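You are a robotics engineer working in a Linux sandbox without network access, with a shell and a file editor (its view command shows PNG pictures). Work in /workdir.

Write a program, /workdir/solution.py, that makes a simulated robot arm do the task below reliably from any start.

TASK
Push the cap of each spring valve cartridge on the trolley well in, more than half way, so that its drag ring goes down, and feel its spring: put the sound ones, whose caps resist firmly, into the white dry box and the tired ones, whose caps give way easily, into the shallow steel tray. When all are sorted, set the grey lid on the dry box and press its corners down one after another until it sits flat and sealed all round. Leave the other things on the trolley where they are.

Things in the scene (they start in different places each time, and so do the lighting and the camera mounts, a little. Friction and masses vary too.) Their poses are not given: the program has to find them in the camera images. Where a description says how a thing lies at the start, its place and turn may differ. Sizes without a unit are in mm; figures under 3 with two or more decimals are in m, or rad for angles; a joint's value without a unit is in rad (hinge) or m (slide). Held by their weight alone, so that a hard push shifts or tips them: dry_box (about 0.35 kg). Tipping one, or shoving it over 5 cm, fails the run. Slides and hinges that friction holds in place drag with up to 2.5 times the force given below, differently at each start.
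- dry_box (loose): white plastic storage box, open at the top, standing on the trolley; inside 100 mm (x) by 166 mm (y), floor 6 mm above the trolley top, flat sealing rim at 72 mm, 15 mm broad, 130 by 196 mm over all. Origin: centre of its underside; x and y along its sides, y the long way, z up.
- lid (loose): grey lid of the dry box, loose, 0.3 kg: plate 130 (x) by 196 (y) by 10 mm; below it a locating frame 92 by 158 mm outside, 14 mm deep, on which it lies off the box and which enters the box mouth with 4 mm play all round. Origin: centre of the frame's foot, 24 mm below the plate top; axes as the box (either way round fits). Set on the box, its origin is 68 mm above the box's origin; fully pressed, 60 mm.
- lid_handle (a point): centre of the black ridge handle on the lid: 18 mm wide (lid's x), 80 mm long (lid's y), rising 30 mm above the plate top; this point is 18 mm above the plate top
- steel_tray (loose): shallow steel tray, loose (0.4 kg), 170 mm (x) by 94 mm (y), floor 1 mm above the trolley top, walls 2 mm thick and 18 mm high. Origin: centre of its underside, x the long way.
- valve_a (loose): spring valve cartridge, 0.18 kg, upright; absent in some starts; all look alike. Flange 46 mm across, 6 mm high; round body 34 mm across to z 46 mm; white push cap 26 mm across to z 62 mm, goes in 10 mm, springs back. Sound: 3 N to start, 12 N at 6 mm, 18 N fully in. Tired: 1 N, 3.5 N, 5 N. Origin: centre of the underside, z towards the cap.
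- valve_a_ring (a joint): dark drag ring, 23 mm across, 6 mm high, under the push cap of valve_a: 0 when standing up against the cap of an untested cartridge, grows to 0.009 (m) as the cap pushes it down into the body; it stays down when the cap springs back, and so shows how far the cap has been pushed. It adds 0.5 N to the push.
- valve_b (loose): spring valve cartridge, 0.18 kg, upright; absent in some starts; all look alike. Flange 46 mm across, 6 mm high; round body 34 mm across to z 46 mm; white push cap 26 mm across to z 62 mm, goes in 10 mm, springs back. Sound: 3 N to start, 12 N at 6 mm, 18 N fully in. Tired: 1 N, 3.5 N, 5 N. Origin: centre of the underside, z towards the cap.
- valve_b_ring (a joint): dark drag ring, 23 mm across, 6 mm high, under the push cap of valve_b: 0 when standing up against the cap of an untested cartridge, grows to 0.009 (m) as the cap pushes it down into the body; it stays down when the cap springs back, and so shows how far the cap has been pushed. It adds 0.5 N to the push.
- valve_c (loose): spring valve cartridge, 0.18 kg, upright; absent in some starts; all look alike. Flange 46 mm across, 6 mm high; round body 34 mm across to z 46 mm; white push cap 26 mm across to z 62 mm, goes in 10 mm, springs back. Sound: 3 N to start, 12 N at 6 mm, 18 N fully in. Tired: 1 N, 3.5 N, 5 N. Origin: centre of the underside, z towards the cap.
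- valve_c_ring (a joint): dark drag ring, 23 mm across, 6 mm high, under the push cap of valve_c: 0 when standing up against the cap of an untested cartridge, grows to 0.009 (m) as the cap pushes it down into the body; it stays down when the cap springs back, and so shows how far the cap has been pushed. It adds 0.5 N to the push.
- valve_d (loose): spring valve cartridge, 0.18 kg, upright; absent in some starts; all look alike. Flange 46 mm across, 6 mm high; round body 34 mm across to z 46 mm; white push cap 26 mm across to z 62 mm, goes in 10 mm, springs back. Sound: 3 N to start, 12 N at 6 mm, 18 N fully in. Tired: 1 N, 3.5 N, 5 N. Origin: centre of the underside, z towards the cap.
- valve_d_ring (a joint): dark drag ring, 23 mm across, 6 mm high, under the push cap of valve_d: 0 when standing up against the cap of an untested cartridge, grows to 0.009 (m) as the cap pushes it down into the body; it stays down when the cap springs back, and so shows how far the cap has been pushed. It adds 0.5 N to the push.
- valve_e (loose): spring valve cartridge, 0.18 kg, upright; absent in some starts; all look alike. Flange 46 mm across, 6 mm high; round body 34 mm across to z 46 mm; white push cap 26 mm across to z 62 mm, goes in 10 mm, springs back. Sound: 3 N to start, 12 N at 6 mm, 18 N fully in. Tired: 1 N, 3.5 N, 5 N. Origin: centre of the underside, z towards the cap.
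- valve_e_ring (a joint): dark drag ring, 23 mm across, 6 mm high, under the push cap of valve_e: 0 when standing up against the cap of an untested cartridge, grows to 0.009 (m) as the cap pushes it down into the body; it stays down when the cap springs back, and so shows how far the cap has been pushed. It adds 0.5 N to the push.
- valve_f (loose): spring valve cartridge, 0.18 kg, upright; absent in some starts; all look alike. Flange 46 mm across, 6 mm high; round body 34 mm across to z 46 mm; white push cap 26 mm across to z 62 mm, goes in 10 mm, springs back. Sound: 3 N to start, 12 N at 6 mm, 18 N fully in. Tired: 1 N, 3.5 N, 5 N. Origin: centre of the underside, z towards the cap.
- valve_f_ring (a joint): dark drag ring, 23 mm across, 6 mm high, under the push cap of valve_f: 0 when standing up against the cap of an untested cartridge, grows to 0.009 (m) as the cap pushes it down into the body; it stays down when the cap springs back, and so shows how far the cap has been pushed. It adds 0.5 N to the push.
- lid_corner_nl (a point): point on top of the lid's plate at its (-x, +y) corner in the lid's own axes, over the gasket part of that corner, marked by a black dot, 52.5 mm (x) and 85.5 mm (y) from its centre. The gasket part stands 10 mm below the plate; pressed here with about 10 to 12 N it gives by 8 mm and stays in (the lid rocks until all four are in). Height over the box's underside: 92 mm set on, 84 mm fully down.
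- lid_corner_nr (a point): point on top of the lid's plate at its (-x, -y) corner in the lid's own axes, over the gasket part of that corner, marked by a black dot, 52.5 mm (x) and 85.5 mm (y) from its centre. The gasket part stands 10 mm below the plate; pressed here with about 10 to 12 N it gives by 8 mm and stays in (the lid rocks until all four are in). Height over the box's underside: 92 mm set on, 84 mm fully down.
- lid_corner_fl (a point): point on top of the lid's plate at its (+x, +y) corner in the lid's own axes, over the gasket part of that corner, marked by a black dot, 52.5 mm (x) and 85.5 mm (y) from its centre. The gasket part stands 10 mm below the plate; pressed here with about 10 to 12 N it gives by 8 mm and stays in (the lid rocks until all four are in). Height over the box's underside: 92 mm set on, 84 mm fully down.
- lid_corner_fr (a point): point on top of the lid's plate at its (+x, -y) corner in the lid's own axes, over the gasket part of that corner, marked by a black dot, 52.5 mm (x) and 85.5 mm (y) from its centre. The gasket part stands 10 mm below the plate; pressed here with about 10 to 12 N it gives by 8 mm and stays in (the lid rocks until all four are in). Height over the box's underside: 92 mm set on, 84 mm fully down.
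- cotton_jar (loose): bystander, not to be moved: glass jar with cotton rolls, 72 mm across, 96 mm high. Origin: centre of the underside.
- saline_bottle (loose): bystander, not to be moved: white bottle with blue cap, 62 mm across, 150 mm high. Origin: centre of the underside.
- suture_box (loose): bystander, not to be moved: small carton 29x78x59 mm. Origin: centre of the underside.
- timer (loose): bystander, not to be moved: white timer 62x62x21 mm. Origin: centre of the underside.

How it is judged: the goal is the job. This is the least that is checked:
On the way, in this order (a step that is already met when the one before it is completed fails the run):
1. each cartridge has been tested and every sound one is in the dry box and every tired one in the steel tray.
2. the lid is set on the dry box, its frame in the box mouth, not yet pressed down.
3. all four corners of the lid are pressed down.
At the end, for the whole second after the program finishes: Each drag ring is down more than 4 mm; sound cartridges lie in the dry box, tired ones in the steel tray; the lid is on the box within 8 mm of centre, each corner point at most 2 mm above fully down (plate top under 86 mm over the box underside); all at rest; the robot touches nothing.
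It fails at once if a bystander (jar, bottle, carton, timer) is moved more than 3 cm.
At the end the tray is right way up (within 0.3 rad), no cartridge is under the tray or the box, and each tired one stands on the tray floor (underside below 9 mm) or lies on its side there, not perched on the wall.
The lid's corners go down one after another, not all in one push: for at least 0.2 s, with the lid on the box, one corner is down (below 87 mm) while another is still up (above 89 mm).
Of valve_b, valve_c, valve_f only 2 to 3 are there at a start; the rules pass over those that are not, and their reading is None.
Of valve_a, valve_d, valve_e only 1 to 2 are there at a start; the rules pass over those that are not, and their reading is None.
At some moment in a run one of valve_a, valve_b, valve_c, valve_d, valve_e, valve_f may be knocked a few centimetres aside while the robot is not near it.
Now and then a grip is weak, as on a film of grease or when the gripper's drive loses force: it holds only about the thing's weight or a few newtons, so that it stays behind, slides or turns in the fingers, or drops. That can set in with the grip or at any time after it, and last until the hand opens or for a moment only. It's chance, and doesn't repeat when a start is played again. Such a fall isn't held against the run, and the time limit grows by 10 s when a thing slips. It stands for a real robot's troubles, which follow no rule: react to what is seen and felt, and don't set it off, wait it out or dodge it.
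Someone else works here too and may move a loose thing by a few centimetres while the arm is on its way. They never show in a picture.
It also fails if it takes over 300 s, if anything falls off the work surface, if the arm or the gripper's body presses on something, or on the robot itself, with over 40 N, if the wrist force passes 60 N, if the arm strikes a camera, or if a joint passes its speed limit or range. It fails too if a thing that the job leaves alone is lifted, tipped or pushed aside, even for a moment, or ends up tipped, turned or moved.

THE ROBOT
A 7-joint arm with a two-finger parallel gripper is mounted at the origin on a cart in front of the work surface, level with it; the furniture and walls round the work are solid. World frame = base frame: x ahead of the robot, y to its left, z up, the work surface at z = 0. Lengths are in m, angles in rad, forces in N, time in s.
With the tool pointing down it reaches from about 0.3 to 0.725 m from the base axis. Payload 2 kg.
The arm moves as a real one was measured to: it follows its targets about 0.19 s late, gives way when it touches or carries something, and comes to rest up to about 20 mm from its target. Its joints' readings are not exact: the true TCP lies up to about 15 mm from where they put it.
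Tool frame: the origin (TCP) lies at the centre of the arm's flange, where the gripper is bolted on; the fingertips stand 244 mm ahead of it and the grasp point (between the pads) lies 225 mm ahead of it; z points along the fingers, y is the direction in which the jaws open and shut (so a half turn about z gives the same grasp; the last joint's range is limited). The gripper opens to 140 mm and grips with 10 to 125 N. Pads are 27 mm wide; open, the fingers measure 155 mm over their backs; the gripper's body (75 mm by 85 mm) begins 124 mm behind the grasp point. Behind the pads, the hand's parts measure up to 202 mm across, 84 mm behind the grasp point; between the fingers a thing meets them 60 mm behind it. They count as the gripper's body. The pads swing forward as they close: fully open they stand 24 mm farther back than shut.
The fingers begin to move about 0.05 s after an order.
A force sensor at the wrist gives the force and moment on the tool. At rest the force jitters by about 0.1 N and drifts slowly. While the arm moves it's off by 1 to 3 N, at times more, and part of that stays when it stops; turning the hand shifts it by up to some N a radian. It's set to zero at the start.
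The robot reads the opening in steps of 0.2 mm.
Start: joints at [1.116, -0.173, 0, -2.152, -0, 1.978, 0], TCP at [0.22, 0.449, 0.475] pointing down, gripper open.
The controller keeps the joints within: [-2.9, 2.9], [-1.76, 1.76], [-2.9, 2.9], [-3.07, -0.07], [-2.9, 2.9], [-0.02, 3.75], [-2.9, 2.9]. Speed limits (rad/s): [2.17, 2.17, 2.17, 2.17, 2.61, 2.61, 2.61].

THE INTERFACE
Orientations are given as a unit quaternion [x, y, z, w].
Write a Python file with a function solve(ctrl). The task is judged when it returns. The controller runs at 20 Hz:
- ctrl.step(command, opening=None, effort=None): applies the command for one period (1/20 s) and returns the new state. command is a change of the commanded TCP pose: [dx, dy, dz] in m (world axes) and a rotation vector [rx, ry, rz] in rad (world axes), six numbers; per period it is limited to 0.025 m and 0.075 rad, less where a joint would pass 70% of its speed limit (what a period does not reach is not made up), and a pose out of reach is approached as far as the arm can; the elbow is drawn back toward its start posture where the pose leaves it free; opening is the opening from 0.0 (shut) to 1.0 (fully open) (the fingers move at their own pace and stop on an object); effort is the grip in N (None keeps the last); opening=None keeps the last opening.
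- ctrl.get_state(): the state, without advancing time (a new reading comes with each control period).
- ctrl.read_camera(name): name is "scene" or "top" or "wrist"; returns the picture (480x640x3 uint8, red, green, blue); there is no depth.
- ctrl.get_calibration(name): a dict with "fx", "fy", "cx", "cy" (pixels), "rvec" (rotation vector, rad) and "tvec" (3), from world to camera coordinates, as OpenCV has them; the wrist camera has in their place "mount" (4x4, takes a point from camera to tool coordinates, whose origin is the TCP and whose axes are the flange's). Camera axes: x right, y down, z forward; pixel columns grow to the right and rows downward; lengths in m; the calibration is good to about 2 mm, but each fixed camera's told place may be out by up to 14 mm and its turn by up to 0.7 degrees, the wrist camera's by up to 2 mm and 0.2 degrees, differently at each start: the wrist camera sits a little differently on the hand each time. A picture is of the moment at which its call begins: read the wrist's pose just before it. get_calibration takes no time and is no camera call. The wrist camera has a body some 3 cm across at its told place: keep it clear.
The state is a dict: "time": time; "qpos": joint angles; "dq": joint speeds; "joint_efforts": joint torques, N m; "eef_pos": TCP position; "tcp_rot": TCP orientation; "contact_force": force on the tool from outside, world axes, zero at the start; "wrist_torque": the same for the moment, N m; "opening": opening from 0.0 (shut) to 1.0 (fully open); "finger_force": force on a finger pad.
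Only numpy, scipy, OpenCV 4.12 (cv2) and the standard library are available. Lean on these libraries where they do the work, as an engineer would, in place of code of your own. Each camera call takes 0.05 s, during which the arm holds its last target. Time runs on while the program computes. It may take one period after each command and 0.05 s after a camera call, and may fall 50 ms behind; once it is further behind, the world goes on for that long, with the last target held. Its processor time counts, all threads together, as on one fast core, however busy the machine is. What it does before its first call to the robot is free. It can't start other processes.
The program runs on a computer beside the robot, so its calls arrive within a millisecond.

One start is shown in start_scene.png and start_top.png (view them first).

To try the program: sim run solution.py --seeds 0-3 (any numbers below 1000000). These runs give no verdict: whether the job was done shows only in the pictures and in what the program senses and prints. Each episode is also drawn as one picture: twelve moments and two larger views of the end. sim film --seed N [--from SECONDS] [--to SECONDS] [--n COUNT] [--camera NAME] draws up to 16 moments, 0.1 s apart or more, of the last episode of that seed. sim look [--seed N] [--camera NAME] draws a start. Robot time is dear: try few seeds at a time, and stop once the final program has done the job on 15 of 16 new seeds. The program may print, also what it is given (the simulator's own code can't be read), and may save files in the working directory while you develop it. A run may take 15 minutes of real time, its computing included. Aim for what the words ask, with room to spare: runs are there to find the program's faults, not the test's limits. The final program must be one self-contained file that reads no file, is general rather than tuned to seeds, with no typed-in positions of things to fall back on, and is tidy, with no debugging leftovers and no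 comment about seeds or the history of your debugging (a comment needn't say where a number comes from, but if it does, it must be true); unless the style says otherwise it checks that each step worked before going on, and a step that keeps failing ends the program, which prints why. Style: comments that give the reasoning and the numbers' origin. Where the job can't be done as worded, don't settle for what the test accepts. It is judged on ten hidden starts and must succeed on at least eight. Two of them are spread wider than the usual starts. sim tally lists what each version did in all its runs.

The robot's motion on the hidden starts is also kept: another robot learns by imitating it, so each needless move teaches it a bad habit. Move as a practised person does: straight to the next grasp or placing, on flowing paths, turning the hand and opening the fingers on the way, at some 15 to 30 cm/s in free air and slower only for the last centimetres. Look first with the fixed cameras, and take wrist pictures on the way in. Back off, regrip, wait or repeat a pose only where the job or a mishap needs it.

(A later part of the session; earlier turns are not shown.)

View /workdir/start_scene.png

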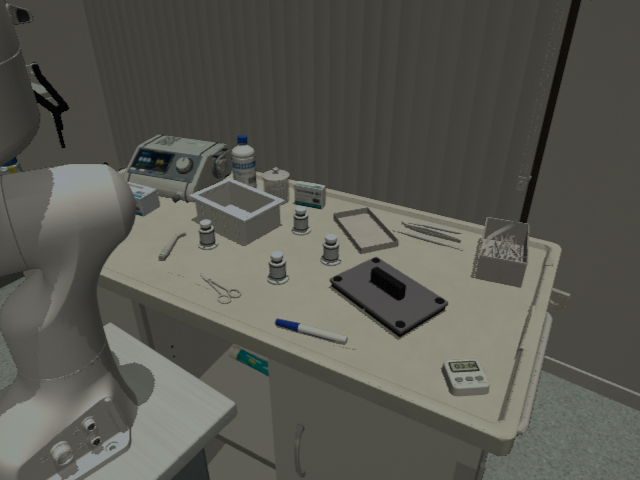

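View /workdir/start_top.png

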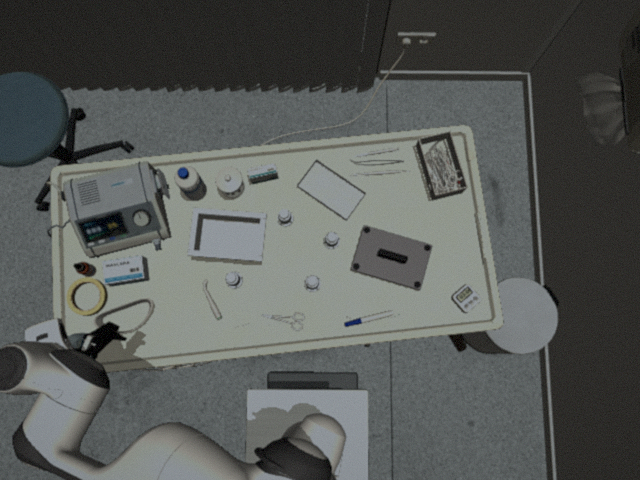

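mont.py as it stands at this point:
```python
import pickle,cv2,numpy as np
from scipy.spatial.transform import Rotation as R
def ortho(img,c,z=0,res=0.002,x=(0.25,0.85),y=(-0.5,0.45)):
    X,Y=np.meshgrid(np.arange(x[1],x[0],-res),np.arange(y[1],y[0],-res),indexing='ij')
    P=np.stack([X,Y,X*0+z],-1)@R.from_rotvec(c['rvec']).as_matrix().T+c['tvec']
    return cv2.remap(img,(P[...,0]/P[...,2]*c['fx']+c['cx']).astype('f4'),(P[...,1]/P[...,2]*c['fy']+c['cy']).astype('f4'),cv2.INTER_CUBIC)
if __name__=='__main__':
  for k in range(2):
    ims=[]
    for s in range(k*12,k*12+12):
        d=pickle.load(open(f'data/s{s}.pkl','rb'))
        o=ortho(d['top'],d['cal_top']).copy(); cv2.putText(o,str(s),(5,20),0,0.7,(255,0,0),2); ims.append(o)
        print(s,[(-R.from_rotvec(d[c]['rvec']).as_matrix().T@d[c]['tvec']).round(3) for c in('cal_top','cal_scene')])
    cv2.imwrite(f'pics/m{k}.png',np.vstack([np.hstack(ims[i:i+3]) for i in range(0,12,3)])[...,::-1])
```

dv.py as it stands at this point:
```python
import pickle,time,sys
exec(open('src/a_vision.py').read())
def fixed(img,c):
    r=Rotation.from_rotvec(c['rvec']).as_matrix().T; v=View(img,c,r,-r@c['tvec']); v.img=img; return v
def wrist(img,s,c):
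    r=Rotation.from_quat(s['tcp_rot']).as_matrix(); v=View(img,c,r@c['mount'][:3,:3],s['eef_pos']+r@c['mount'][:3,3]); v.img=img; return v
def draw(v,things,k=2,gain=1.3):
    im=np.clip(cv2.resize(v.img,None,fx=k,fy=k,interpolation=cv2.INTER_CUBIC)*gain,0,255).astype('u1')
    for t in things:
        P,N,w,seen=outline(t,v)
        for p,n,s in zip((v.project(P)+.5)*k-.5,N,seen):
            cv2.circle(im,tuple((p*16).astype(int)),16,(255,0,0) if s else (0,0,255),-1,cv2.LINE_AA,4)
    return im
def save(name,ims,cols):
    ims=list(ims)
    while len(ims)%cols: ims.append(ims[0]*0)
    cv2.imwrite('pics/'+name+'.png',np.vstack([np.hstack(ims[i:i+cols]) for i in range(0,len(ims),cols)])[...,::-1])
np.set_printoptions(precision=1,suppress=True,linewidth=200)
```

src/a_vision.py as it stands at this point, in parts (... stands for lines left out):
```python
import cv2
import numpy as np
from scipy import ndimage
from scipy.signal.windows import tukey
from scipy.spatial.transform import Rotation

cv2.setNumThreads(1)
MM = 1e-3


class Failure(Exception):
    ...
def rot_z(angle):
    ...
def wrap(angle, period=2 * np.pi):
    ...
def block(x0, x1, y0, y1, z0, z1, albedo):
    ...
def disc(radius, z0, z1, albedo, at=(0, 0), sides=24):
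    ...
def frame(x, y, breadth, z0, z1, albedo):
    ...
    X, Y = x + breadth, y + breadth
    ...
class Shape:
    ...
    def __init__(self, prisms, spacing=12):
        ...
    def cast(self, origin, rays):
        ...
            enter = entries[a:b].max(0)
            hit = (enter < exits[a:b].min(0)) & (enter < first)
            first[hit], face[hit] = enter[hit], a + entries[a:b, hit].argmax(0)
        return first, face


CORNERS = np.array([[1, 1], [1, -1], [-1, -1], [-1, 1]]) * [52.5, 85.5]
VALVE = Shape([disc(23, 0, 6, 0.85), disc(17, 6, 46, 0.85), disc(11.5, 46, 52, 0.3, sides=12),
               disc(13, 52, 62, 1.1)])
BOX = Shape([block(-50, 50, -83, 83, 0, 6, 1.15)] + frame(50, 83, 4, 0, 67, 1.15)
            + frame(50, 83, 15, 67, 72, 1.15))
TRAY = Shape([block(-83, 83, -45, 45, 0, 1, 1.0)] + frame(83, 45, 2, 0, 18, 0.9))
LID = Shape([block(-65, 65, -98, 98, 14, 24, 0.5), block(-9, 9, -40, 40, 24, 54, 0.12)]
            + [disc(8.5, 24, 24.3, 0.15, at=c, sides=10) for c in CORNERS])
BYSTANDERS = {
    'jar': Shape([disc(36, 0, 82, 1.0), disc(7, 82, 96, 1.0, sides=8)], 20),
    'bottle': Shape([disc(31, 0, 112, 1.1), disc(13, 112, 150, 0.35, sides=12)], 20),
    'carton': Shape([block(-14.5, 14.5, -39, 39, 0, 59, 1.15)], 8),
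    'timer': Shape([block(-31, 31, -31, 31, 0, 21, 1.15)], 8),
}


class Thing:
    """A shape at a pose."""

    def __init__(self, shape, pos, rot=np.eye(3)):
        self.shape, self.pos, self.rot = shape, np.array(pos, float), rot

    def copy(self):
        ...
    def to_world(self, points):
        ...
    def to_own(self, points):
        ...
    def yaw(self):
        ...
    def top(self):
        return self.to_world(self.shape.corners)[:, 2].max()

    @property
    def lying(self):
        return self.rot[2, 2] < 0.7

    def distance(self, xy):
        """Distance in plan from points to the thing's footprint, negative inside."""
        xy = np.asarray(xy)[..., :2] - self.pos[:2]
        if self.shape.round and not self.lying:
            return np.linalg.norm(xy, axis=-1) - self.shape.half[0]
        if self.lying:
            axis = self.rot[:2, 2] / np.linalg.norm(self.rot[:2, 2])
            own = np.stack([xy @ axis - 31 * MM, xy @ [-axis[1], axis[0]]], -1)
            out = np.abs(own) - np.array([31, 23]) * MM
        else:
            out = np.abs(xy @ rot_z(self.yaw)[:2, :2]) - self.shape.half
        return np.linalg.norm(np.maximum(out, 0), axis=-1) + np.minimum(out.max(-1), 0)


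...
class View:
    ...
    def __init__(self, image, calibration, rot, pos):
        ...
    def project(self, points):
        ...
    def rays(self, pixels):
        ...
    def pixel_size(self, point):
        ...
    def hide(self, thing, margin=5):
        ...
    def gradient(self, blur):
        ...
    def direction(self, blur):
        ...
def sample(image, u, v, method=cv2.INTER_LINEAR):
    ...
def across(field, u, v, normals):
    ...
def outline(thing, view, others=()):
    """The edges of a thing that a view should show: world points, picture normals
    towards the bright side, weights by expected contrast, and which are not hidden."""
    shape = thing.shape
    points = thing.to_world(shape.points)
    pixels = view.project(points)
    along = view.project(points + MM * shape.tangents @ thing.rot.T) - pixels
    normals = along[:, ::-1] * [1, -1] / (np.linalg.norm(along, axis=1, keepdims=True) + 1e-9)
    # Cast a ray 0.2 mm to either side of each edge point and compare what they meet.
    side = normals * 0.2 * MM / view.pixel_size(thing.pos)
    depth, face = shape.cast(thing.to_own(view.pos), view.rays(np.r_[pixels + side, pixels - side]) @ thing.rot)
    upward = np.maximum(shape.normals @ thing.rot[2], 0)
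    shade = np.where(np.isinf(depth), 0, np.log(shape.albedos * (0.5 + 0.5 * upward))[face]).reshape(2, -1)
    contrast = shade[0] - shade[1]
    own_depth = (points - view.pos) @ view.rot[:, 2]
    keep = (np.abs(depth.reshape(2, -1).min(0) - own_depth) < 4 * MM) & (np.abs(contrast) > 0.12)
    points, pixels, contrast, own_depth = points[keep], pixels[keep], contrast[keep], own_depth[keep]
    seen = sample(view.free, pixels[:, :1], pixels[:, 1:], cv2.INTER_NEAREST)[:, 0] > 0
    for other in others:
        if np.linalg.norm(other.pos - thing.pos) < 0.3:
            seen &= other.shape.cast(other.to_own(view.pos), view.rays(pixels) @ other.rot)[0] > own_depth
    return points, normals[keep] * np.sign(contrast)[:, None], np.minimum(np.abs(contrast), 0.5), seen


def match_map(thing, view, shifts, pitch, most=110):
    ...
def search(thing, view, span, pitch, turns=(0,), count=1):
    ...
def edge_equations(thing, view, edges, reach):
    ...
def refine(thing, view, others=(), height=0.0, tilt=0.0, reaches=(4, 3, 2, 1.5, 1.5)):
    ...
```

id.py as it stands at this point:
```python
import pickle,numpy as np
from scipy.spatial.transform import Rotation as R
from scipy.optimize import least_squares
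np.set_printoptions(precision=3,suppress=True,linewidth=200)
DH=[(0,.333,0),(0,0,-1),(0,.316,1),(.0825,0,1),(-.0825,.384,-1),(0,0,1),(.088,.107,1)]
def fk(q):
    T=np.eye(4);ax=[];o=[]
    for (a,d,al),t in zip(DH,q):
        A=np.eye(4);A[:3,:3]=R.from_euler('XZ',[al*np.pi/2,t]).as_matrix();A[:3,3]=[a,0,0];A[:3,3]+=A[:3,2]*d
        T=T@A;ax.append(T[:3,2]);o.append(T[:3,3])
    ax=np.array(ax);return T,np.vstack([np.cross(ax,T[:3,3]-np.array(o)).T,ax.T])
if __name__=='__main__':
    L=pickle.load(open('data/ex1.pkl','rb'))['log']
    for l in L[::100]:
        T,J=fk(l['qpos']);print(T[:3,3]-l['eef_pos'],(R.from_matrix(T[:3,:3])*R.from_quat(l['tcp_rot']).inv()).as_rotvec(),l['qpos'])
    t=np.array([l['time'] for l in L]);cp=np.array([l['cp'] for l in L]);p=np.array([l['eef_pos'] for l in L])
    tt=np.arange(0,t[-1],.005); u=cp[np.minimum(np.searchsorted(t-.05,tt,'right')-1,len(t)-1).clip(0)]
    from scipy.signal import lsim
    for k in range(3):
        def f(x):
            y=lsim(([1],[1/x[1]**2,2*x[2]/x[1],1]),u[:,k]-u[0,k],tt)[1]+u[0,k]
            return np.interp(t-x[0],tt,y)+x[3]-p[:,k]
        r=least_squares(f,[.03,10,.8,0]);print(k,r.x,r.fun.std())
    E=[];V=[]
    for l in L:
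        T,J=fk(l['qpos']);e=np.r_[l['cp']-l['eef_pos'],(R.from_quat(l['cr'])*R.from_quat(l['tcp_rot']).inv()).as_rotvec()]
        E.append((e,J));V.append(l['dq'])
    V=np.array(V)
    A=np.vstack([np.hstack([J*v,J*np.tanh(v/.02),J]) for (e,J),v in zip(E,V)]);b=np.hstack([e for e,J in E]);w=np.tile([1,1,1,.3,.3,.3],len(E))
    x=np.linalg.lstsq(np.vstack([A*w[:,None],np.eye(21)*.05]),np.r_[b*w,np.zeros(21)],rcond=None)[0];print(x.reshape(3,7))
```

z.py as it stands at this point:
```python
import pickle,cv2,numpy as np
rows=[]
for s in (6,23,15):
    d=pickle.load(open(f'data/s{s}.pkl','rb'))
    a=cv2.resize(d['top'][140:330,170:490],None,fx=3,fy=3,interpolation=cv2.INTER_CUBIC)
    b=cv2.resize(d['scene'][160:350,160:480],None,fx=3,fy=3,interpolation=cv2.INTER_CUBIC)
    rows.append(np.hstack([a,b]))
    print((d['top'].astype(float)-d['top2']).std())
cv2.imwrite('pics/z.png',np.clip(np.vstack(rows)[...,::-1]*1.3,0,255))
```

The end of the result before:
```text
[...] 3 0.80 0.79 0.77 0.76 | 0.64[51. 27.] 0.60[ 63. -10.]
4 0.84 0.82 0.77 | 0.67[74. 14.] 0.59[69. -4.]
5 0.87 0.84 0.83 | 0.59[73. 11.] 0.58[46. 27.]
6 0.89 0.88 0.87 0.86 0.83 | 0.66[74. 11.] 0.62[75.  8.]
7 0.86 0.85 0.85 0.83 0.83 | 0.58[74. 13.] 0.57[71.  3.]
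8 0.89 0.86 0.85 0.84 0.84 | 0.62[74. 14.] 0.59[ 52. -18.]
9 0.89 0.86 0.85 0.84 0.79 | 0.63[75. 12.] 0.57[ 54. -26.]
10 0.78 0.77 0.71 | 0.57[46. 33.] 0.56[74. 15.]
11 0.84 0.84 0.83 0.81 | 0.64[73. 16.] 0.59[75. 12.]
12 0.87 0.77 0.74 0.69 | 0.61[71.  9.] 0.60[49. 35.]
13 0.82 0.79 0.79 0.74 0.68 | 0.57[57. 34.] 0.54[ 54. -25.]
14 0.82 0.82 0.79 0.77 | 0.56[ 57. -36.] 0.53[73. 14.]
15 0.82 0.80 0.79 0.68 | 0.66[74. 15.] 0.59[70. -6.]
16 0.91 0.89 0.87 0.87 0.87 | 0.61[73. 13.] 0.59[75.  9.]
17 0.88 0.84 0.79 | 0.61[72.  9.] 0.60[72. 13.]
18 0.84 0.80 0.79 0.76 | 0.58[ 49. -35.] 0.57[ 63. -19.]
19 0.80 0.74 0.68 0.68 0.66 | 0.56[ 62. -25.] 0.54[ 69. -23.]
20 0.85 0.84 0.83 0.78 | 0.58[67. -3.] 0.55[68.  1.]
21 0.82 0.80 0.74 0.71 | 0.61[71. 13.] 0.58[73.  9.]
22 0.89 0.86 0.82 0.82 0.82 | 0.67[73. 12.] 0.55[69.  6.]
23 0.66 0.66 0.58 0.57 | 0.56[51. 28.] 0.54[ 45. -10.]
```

```bash
cd /workdir; python3 - <<'E'
s=open('src/a_vision.py').read()
a=s.index("VALVE = Shape"); b=s.index("class Thing")
s=s[:a]+'''VALVE = Shape([disc(23, 0, 6, 0.85), disc(17, 6, 46, 0.85), disc(11.5, 46, 52, 0.3, sides=12),
               disc(13, 52, 62, 1.1)], spacing=5)
BOX = Shape([block(-50, 50, -83, 83, 0, 6, 1.15)] + frame(50, 83, 4, 0, 67, 1.15)
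            + frame(50, 83, 15, 67, 72, 1.15))
TRAY = Shape([block(-83, 83, -45, 45, 0, 1, 1.0)] + frame(83, 45, 2, 0, 18, 0.9))
LID = Shape([block(-65, 65, -98, 98, 14, 24, 0.45), block(-61, 61, -94, 94, 4, 14, 0.25),
             block(-9, 9, -40, 40, 24, 54, 0.12)]
            + [disc(8.5, 24, 24.3, 0.15, at=c, sides=10) for c in CORNERS])
JAR = Shape([disc(36, 0, 82, 1.0), disc(7, 82, 96, 1.0, sides=8)])
BOTTLE = Shape([disc(31, 0, 116, 1.1), disc(13, 116, 150, 0.35, sides=12)])
CARTON = Shape([block(-14.5, 14.5, -39, 39, 0, 59, 1.2)], spacing=6)


'''+s[b:]
s=s.replace("from scipy.signal","from scipy.optimize import least_squares\nfrom scipy.signal")
s=s.replace("most=110","most=80")
s+='''

def polish(thing, view, others=(), **freedom):
    """Refine a pose that may still be half a coarse search step off."""
    turns = (0,) if thing.shape.round and not thing.lying else (-0.04, 0, 0.04)
    return refine(search(thing, view, 0.008, 0.002, turns)[0][1], view, others, **freedom)


def spot(thing, view, span):
    """Places within +-span where a blurry view shows a small thing, as (match, thing).
    Details under a pixel wide blend there, so this correlates with a blurred rendering."""
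    middle = thing.to_world(np.array([0, 0, 0.04]))
    centre = view.project(middle).round().astype(int)
    half, reach = (int(np.ceil(size / view.pixel_size(middle))) for size in (0.035, span))
    steps = (np.arange(-2 * half, 2 * half + 2) - 0.5) / 2
    rays = view.rays(np.stack(np.meshgrid(steps, steps), -1).reshape(-1, 2) + centre)
    depth, face = thing.shape.cast(thing.to_own(view.pos), rays @ thing.rot)
    shade = np.where(np.isinf(depth), 1, thing.shades()[face]).reshape(len(steps), -1).astype(np.float32)
    template = np.log(cv2.GaussianBlur(cv2.resize(shade, None, fx=0.5, fy=0.5, interpolation=cv2.INTER_AREA),
                                       (0, 0), 0.8))
    window = cv2.getRectSubPix(view.log, (2 * (half + reach) + 1,) * 2, centre.tolist())
    details = [cv2.GaussianBlur(a, (0, 0), 0.6) - cv2.GaussianBlur(a, (0, 0), 2) for a in (window, template)]
    match = cv2.matchTemplate(*details, cv2.TM_CCORR_NORMED)
    found = []
    for v, u in np.argwhere((match == ndimage.maximum_filter(match, 11)) & (match > 0.45)):
        ray = view.rays(view.project(middle[None]) + [u - reach, v - reach])[0]
        point = view.pos + ray * (middle[2] - view.pos[2]) / ray[2]
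        found.append((match[v, u], Thing(thing.shape, thing.pos + point - middle, thing.rot)))
    return found


def align(view, pairs):
    """Correct a camera's told pose (good to 14 mm and 0.7 degrees) so that it agrees with
    another: each pair is one thing as the other camera placed it and as this one did."""
    points = np.vstack([true.to_world(true.shape.hulls[0]) for true, _ in pairs])
    pixels = np.vstack([view.project(seen.to_world(seen.shape.hulls[0])) for _, seen in pairs])
    rot, pos = view.rot, view.pos

    def misfit(change):
        view.rot, view.pos = Rotation.from_rotvec(change[3:]).as_matrix() @ rot, pos + change[:3]
        return np.r_[(view.project(points) - pixels).ravel(), change[:3] / 0.014, change[3:] / 0.012]

    misfit(least_squares(misfit, np.zeros(6), x_scale=0.01).x)


def best_first(found, apart):
    """Sort (match, thing) pairs and drop those too near a better one."""
    kept = []
    for match, thing in sorted(found, key=lambda f: -f[0]):
        if all(np.linalg.norm(thing.pos[:2] - other.pos[:2]) > apart for _, other in kept):
            kept.append((match, thing))
    return kept


def find_large(shape, view, second, known, doubt):
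    """Search the whole work area in one view and confirm in a second, which may disagree by
    up to `doubt`. Returns the joint match and the thing as each view places it."""
    turns = (0,) if shape.round else np.arange(30) * np.pi / 30
    found = [f for y in (-0.24, 0.24) for f in search(Thing(shape, [0.56, y, 0]), view, 0.24, 0.008, turns, 6)]
    free = [(match, thing) for match, thing in found
            if all(other.distance(thing.pos) > 0.6 * shape.half.min() for other in known)]
    results = [(0.0, None, None)]
    for _, thing in best_first(free, 0.02)[:4]:
        fit, match, _ = polish(thing, view, known)
        again, match_again, _ = refine(search(fit, second, doubt, 0.003)[0][1], second)
        results.append((match + match_again, fit, again))
    return max(results, key=lambda r: r[0])


def find_valves(top, scene, known, between=lambda: None):
    """The upright cartridges on the trolley, as (match, thing). The top view proposes them;
    the sharper scene view has an equal say as far as nothing hides them from it."""
    spots = []
    for x in np.arange(0.34, 0.75, 0.13):
        for y in np.arange(-0.455, 0.46, 0.13):
            spots += spot(Thing(VALVE, [x, y, 0]), top, 0.07)
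        between()
    spots = best_first([(match, valve) for match, valve in spots if np.hypot(*valve.pos[:2]) < 0.77
                        and all(other.distance(valve.pos) > 0.008 for other in known)], 0.04)[:9]
    found = []
    for match, valve in spots:
        others = known + [other for m, other in spots if other is not valve and m > 0.6]
        _, side_match, share = refine(search(valve, scene, 0.008, 0.002)[0][1], scene, others, reaches=(2, 1.5))
        # A true cartridge scores about 0.15 less on edges than on the rendering.
        found.append(((match + share * (side_match + 0.15)) / (1 + share), valve))
        between()
    return best_first(found, 0.04)
'''
s=s.replace('''    def distance(self, xy):''','''    def shades(self):
        """Brightness of each face, the trolley's being 1; upright faces get half the light."""
        return self.shape.albedos * (0.5 + 0.5 * np.maximum(self.shape.normals @ self.rot[2], 0))

    def distance(self, xy):''')
s=s.replace('''    upward = np.maximum(shape.normals @ thing.rot[2], 0)
''','').replace("np.log(shape.albedos * (0.5 + 0.5 * upward))[face]","np.log(thing.shades())[face]")
open('src/a_vision.py','w').write(s)
E
cat > t3.py <<'E'
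exec(open('dv.py').read())
N=[3,4,5,4,3,3,5,5,5,5,3,4,4,5,4,4,5,3,4,5,4,4,5,4]
ims=[]
for s in range(24):
    d=pickle.load(open(f'data/s{s}.pkl','rb'));t0=time.time()
    top=fixed(d['top'],d['cal_top']);sc=fixed(d['scene'],d['cal_scene'])
    m1,lid,lid2=find_large(LID,top,sc,[],.06)
    m2,box2,box=find_large(BOX,sc,top,[lid2],.06)
    align(sc,[(lid,lid2),(box,box2)])
    m3,tray,tr2=find_large(TRAY,sc,top,[lid,box],.009);t1=time.time()
    kn=[lid,box,tray];ms=[]
    for sh in(BOTTLE,JAR,CARTON):
        m,t,_=find_large(sh,top,sc,kn,.009);ms.append('%.2f'%m+str((t.pos[:2]*100).round()));kn.append(t)
    t2=time.time()
    v=find_valves(top,sc,kn)
    print(s,'%.2f %.2f %.2f'%(m1,m2,m3),(tray.pos-tr2.pos)[:2]*1e3,*ms,' '.join('%.2f'%a[0] for a in v[:N[s]]),'|',' '.join('%.2f'%a[0] for a in v[N[s]:N[s]+2]),'t %.2f %.2f %.2f'%(t1-t0,t2-t1,time.time()-t2))
    ims.append(draw(top,kn+[a[1] for a in v[:N[s]]],1.5)[200:500,230:710])
save('z',ims,4)
E
OMP_NUM_THREADS=1 python3 t3.py
```

View /workdir/pics/z.png

```text
0 1.16 1.15 1.46 [ 2.1 -0.7] 1.01[69. 34.] 1.22[71. 24.] 1.39[ 67. -36.] 0.72 0.70 0.67 |  t 2.14 0.57 0.11
1 1.11 1.21 1.48 [1.3 1.1] 0.93[71. 33.] 1.30[70. 24.] 1.44[72. 14.] 0.71 0.70 0.68 0.68 |  t 1.90 0.59 0.13
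2 1.31 1.32 1.41 [ 2.7 -0.3] 0.91[69. 31.] 1.33[72. 20.] 1.63[73.  9.] 0.82 0.79 0.78 0.75 0.75 |  t 1.89 0.59 0.12
3 1.24 1.22 1.16 [1.8 7.6] 1.06[73. 32.] 0.95[71. 21.] 1.12[47. 15.] 0.72 0.68 0.65 |  t 1.74 0.49 0.09
4 1.20 1.55 1.10 [ 1.9 -1.3] 1.17[70. 27.] 1.16[60. 32.] 1.41[75. 12.] 0.83 0.81 0.66 |  t 1.91 0.60 0.10
5 1.08 1.55 1.52 [ 0.3 -3.8] 1.21[70. 32.] 1.34[71. 21.] 1.36[ 67. -37.] 0.78 0.76 0.72 | 0.47 0.47 t 1.91 0.60 0.13
6 1.39 1.16 1.53 [-0.6  2.4] 1.12[71. 31.] 1.44[73. 22.] 1.07[47. 45.] 0.81 0.80 0.79 0.76 0.75 | 0.48 0.42 t 1.65 0.48 0.11
7 1.42 1.62 1.22 [-0.4  0.7] 1.17[72. 31.] 1.37[73. 20.] 1.11[ 69. -39.] 0.80 0.78 0.77 0.75 0.75 | 0.47 0.44 t 1.74 0.58 0.14
8 1.26 1.19 1.31 [-0.3  3.7] 1.24[70. 32.] 1.49[73. 21.] 1.53[75. 12.] 0.79 0.78 0.78 0.78 0.74 |  t 1.70 0.50 0.11
9 1.24 1.15 1.50 [5.9 3.9] 1.10[72. 31.] 1.44[73. 21.] 1.42[75. 10.] 0.81 0.76 0.75 0.73 0.72 |  t 1.75 0.46 0.11
10 1.20 1.26 1.50 [0.9 4.9] 1.09[71. 33.] 1.34[72. 22.] 1.35[75. 13.] 0.78 0.78 0.73 |  t 1.75 0.59 0.10
11 1.19 1.35 1.57 [2.7 0.2] 1.18[71. 32.] 1.16[74. 23.] 1.44[74. 14.] 0.83 0.81 0.80 0.78 | 0.41 t 1.98 0.60 0.11
12 1.32 1.18 0.86 [-6.9 -5. ] 1.12[68. 32.] 1.32[70. 21.] 1.03[57. 40.] 0.70 0.65 0.63 0.62 | 0.42 t 1.92 0.62 0.11
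13 1.13 1.23 1.23 [1.7 2.3] 1.12[71. 32.] 1.41[71. 22.] 1.54[76. 13.] 0.80 0.78 0.78 0.76 0.74 |  t 1.84 0.60 0.13
14 1.38 1.30 1.57 [3.4 4.6] 0.87[65. 34.] 1.18[69. 25.] 1.42[73. 12.] 0.76 0.76 0.74 0.73 | 0.38 t 1.91 0.63 0.10
15 1.57 1.61 1.21 [1.  2.1] 1.10[72. 30.] 1.43[68. 21.] 1.31[ 69. -37.] 0.81 0.79 0.77 0.75 | 0.44 t 1.96 0.57 0.11
16 1.27 1.29 1.26 [0.5 5.1] 1.18[71. 30.] 1.46[71. 21.] 1.52[74. 11.] 0.83 0.79 0.78 0.78 0.76 |  t 1.98 0.72 0.13
17 1.18 1.06 1.20 [-1.6  0.9] 1.04[68. 34.] 1.24[68. 23.] 1.11[ 67. -37.] 0.74 0.72 0.72 |  t 1.95 0.57 0.11
18 1.18 1.63 1.33 [2.8 1.5] 1.10[68. 32.] 1.22[72. 20.] 1.21[ 69. -36.] 0.81 0.78 0.77 0.76 | 0.45 t 1.85 0.59 0.12
19 1.35 1.10 0.70 [-8.4 -3.6] 0.57[44. 20.] 0.98[71. 22.] 0.65[34. 44.] 0.64 0.61 0.61 0.51 |  t 1.63 0.49 0.10
20 1.47 1.25 1.27 [0.2 3.4] 1.09[72. 33.] 1.42[74. 23.] 1.42[78. 13.] 0.78 0.77 0.74 0.71 |  t 1.93 0.59 0.12
21 1.09 1.40 1.16 [0.8 1.8] 1.02[68. 33.] 1.33[73. 23.] 1.43[72. 11.] 0.79 0.78 0.76 0.70 |  t 1.97 0.61 0.12
22 1.24 1.17 1.29 [ 3.9 -4.7] 1.20[71. 30.] 1.37[73. 21.] 1.55[74. 10.] 0.79 0.77 0.75 0.75 0.74 |  t 2.01 0.64 0.12
23 1.23 1.38 1.41 [0.5 2.9] 1.05[70. 30.] 1.19[73. 21.] 1.23[76.  8.] 0.70 0.64 0.62 0.60 | 0.35 t 1.78 0.56 0.11
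```

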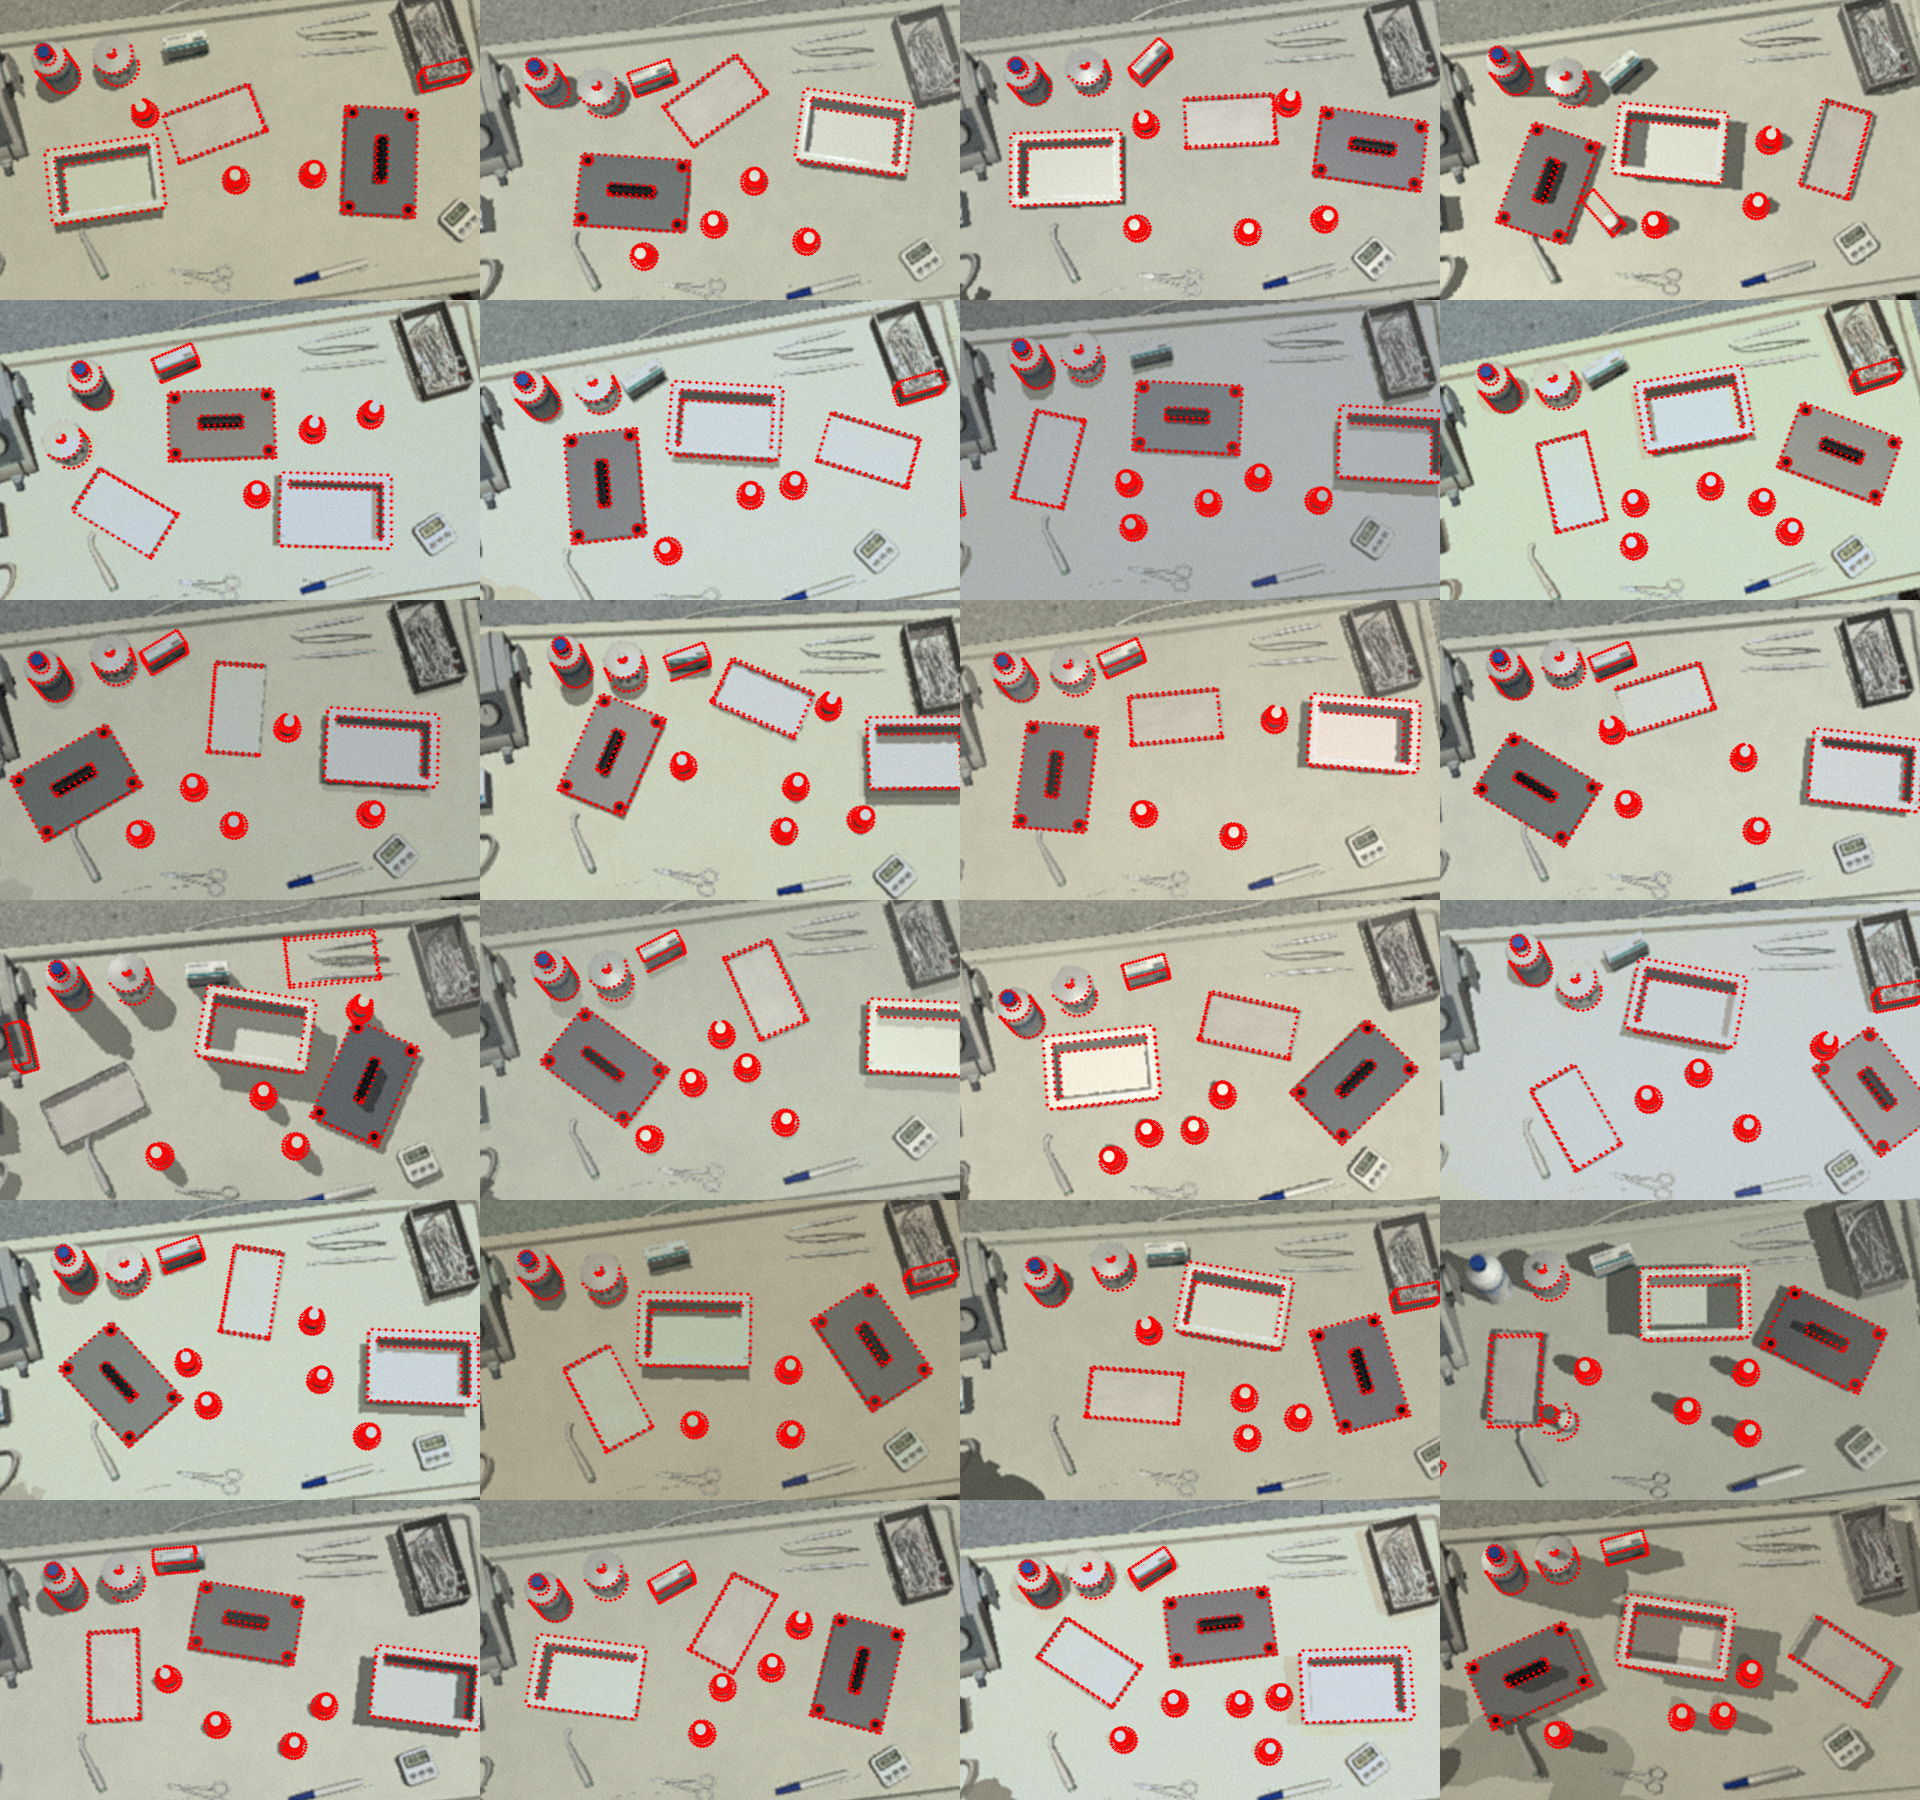

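```bash
cd /workdir; cat > t4.py <<'E'
exec(open('dv.py').read())
import cProfile,pstats
d=pickle.load(open(f'data/s12.pkl','rb'))
top=fixed(d['top'],d['cal_top']);sc=fixed(d['scene'],d['cal_scene'])
cProfile.run("m1,lid,lid2=find_large(LID,top,sc,[],.06);m2,box2,box=find_large(BOX,sc,top,[lid2],.06)",'/tmp/p')
pstats.Stats('/tmp/p').sort_stats('tottime').print_stats(8)
ims=[]
for s in (12,19):
    d=pickle.load(open(f'data/s{s}.pkl','rb'))
    top=fixed(d['top'],d['cal_top']);sc=fixed(d['scene'],d['cal_scene'])
    m1,lid,lid2=find_large(LID,top,sc,[],.06);m2,box2,box=find_large(BOX,sc,top,[lid2],.06);align(sc,[(lid,lid2),(box,box2)])
    ims+=[draw(sc,[lid,box],3)[480:1050,480:1440],draw(top,[lid,box],3)[420:990,480:1440]]
save('z',ims,2)
E
OMP_NUM_THREADS=1 python3 t4.py
```

View /workdir/pics/z.png

```text
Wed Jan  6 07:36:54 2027    /tmp/p

         57518 function calls in 1.461 seconds

   Ordered by: internal time
   List reduced from 165 to 8 due to restriction <8>

   ncalls  tottime  percall  cumtime  percall filename:lineno(function)
      680    0.712    0.001    0.712    0.001 {remap}
      152    0.258    0.002    1.356    0.009 <string>:236(match_map)
      188    0.108    0.001    0.137    0.001 <string>:78(cast)
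      248    0.106    0.000    0.818    0.003 <string>:207(across)
      184    0.039    0.000    0.252    0.001 <string>:213(outline)
     3768    0.023    0.000    0.023    0.000 {method 'reduce' of 'numpy.ufunc' objects}
      464    0.015    0.000    0.015    0.000 <string>:168(project)
```

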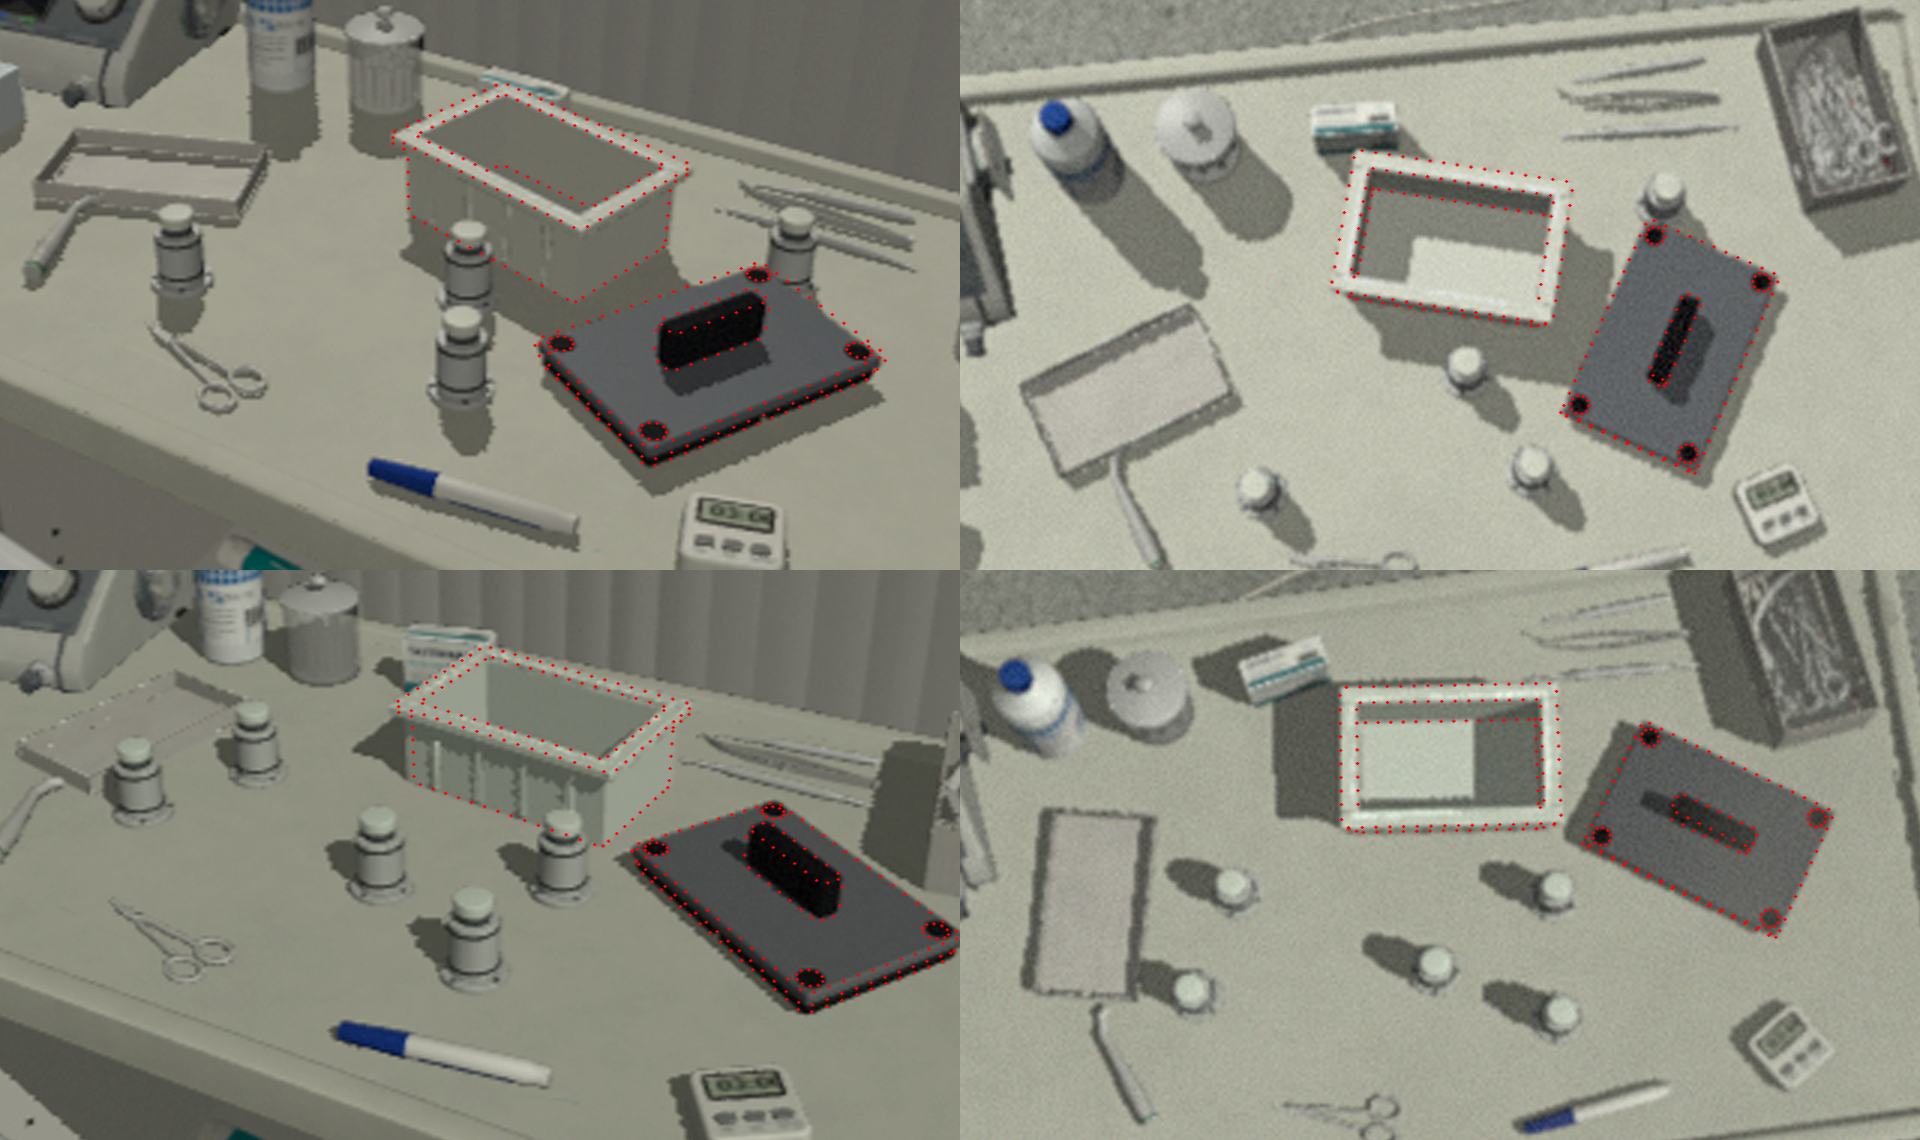

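```bash
cd /workdir; python3 - <<'E'
import pickle,cv2,numpy as np
from mont import ortho
ims=[]
for s in range(24):
    d=pickle.load(open(f'data/s{s}.pkl','rb'))
    l=np.log(cv2.GaussianBlur(d['top'].astype('f4'),(0,0),1.5)+12); p=l[...,0]+l[...,2]-2*l[...,1]
    o=ortho(p,d['cal_top'],res=.0025); ims.append(np.clip((o-np.median(o))*700+100,0,255).astype('u1'))
cv2.imwrite('pics/z.png',np.vstack([np.hstack(ims[i:i+4]) for i in range(0,24,4)]))
E
```

View /workdir/pics/z.png

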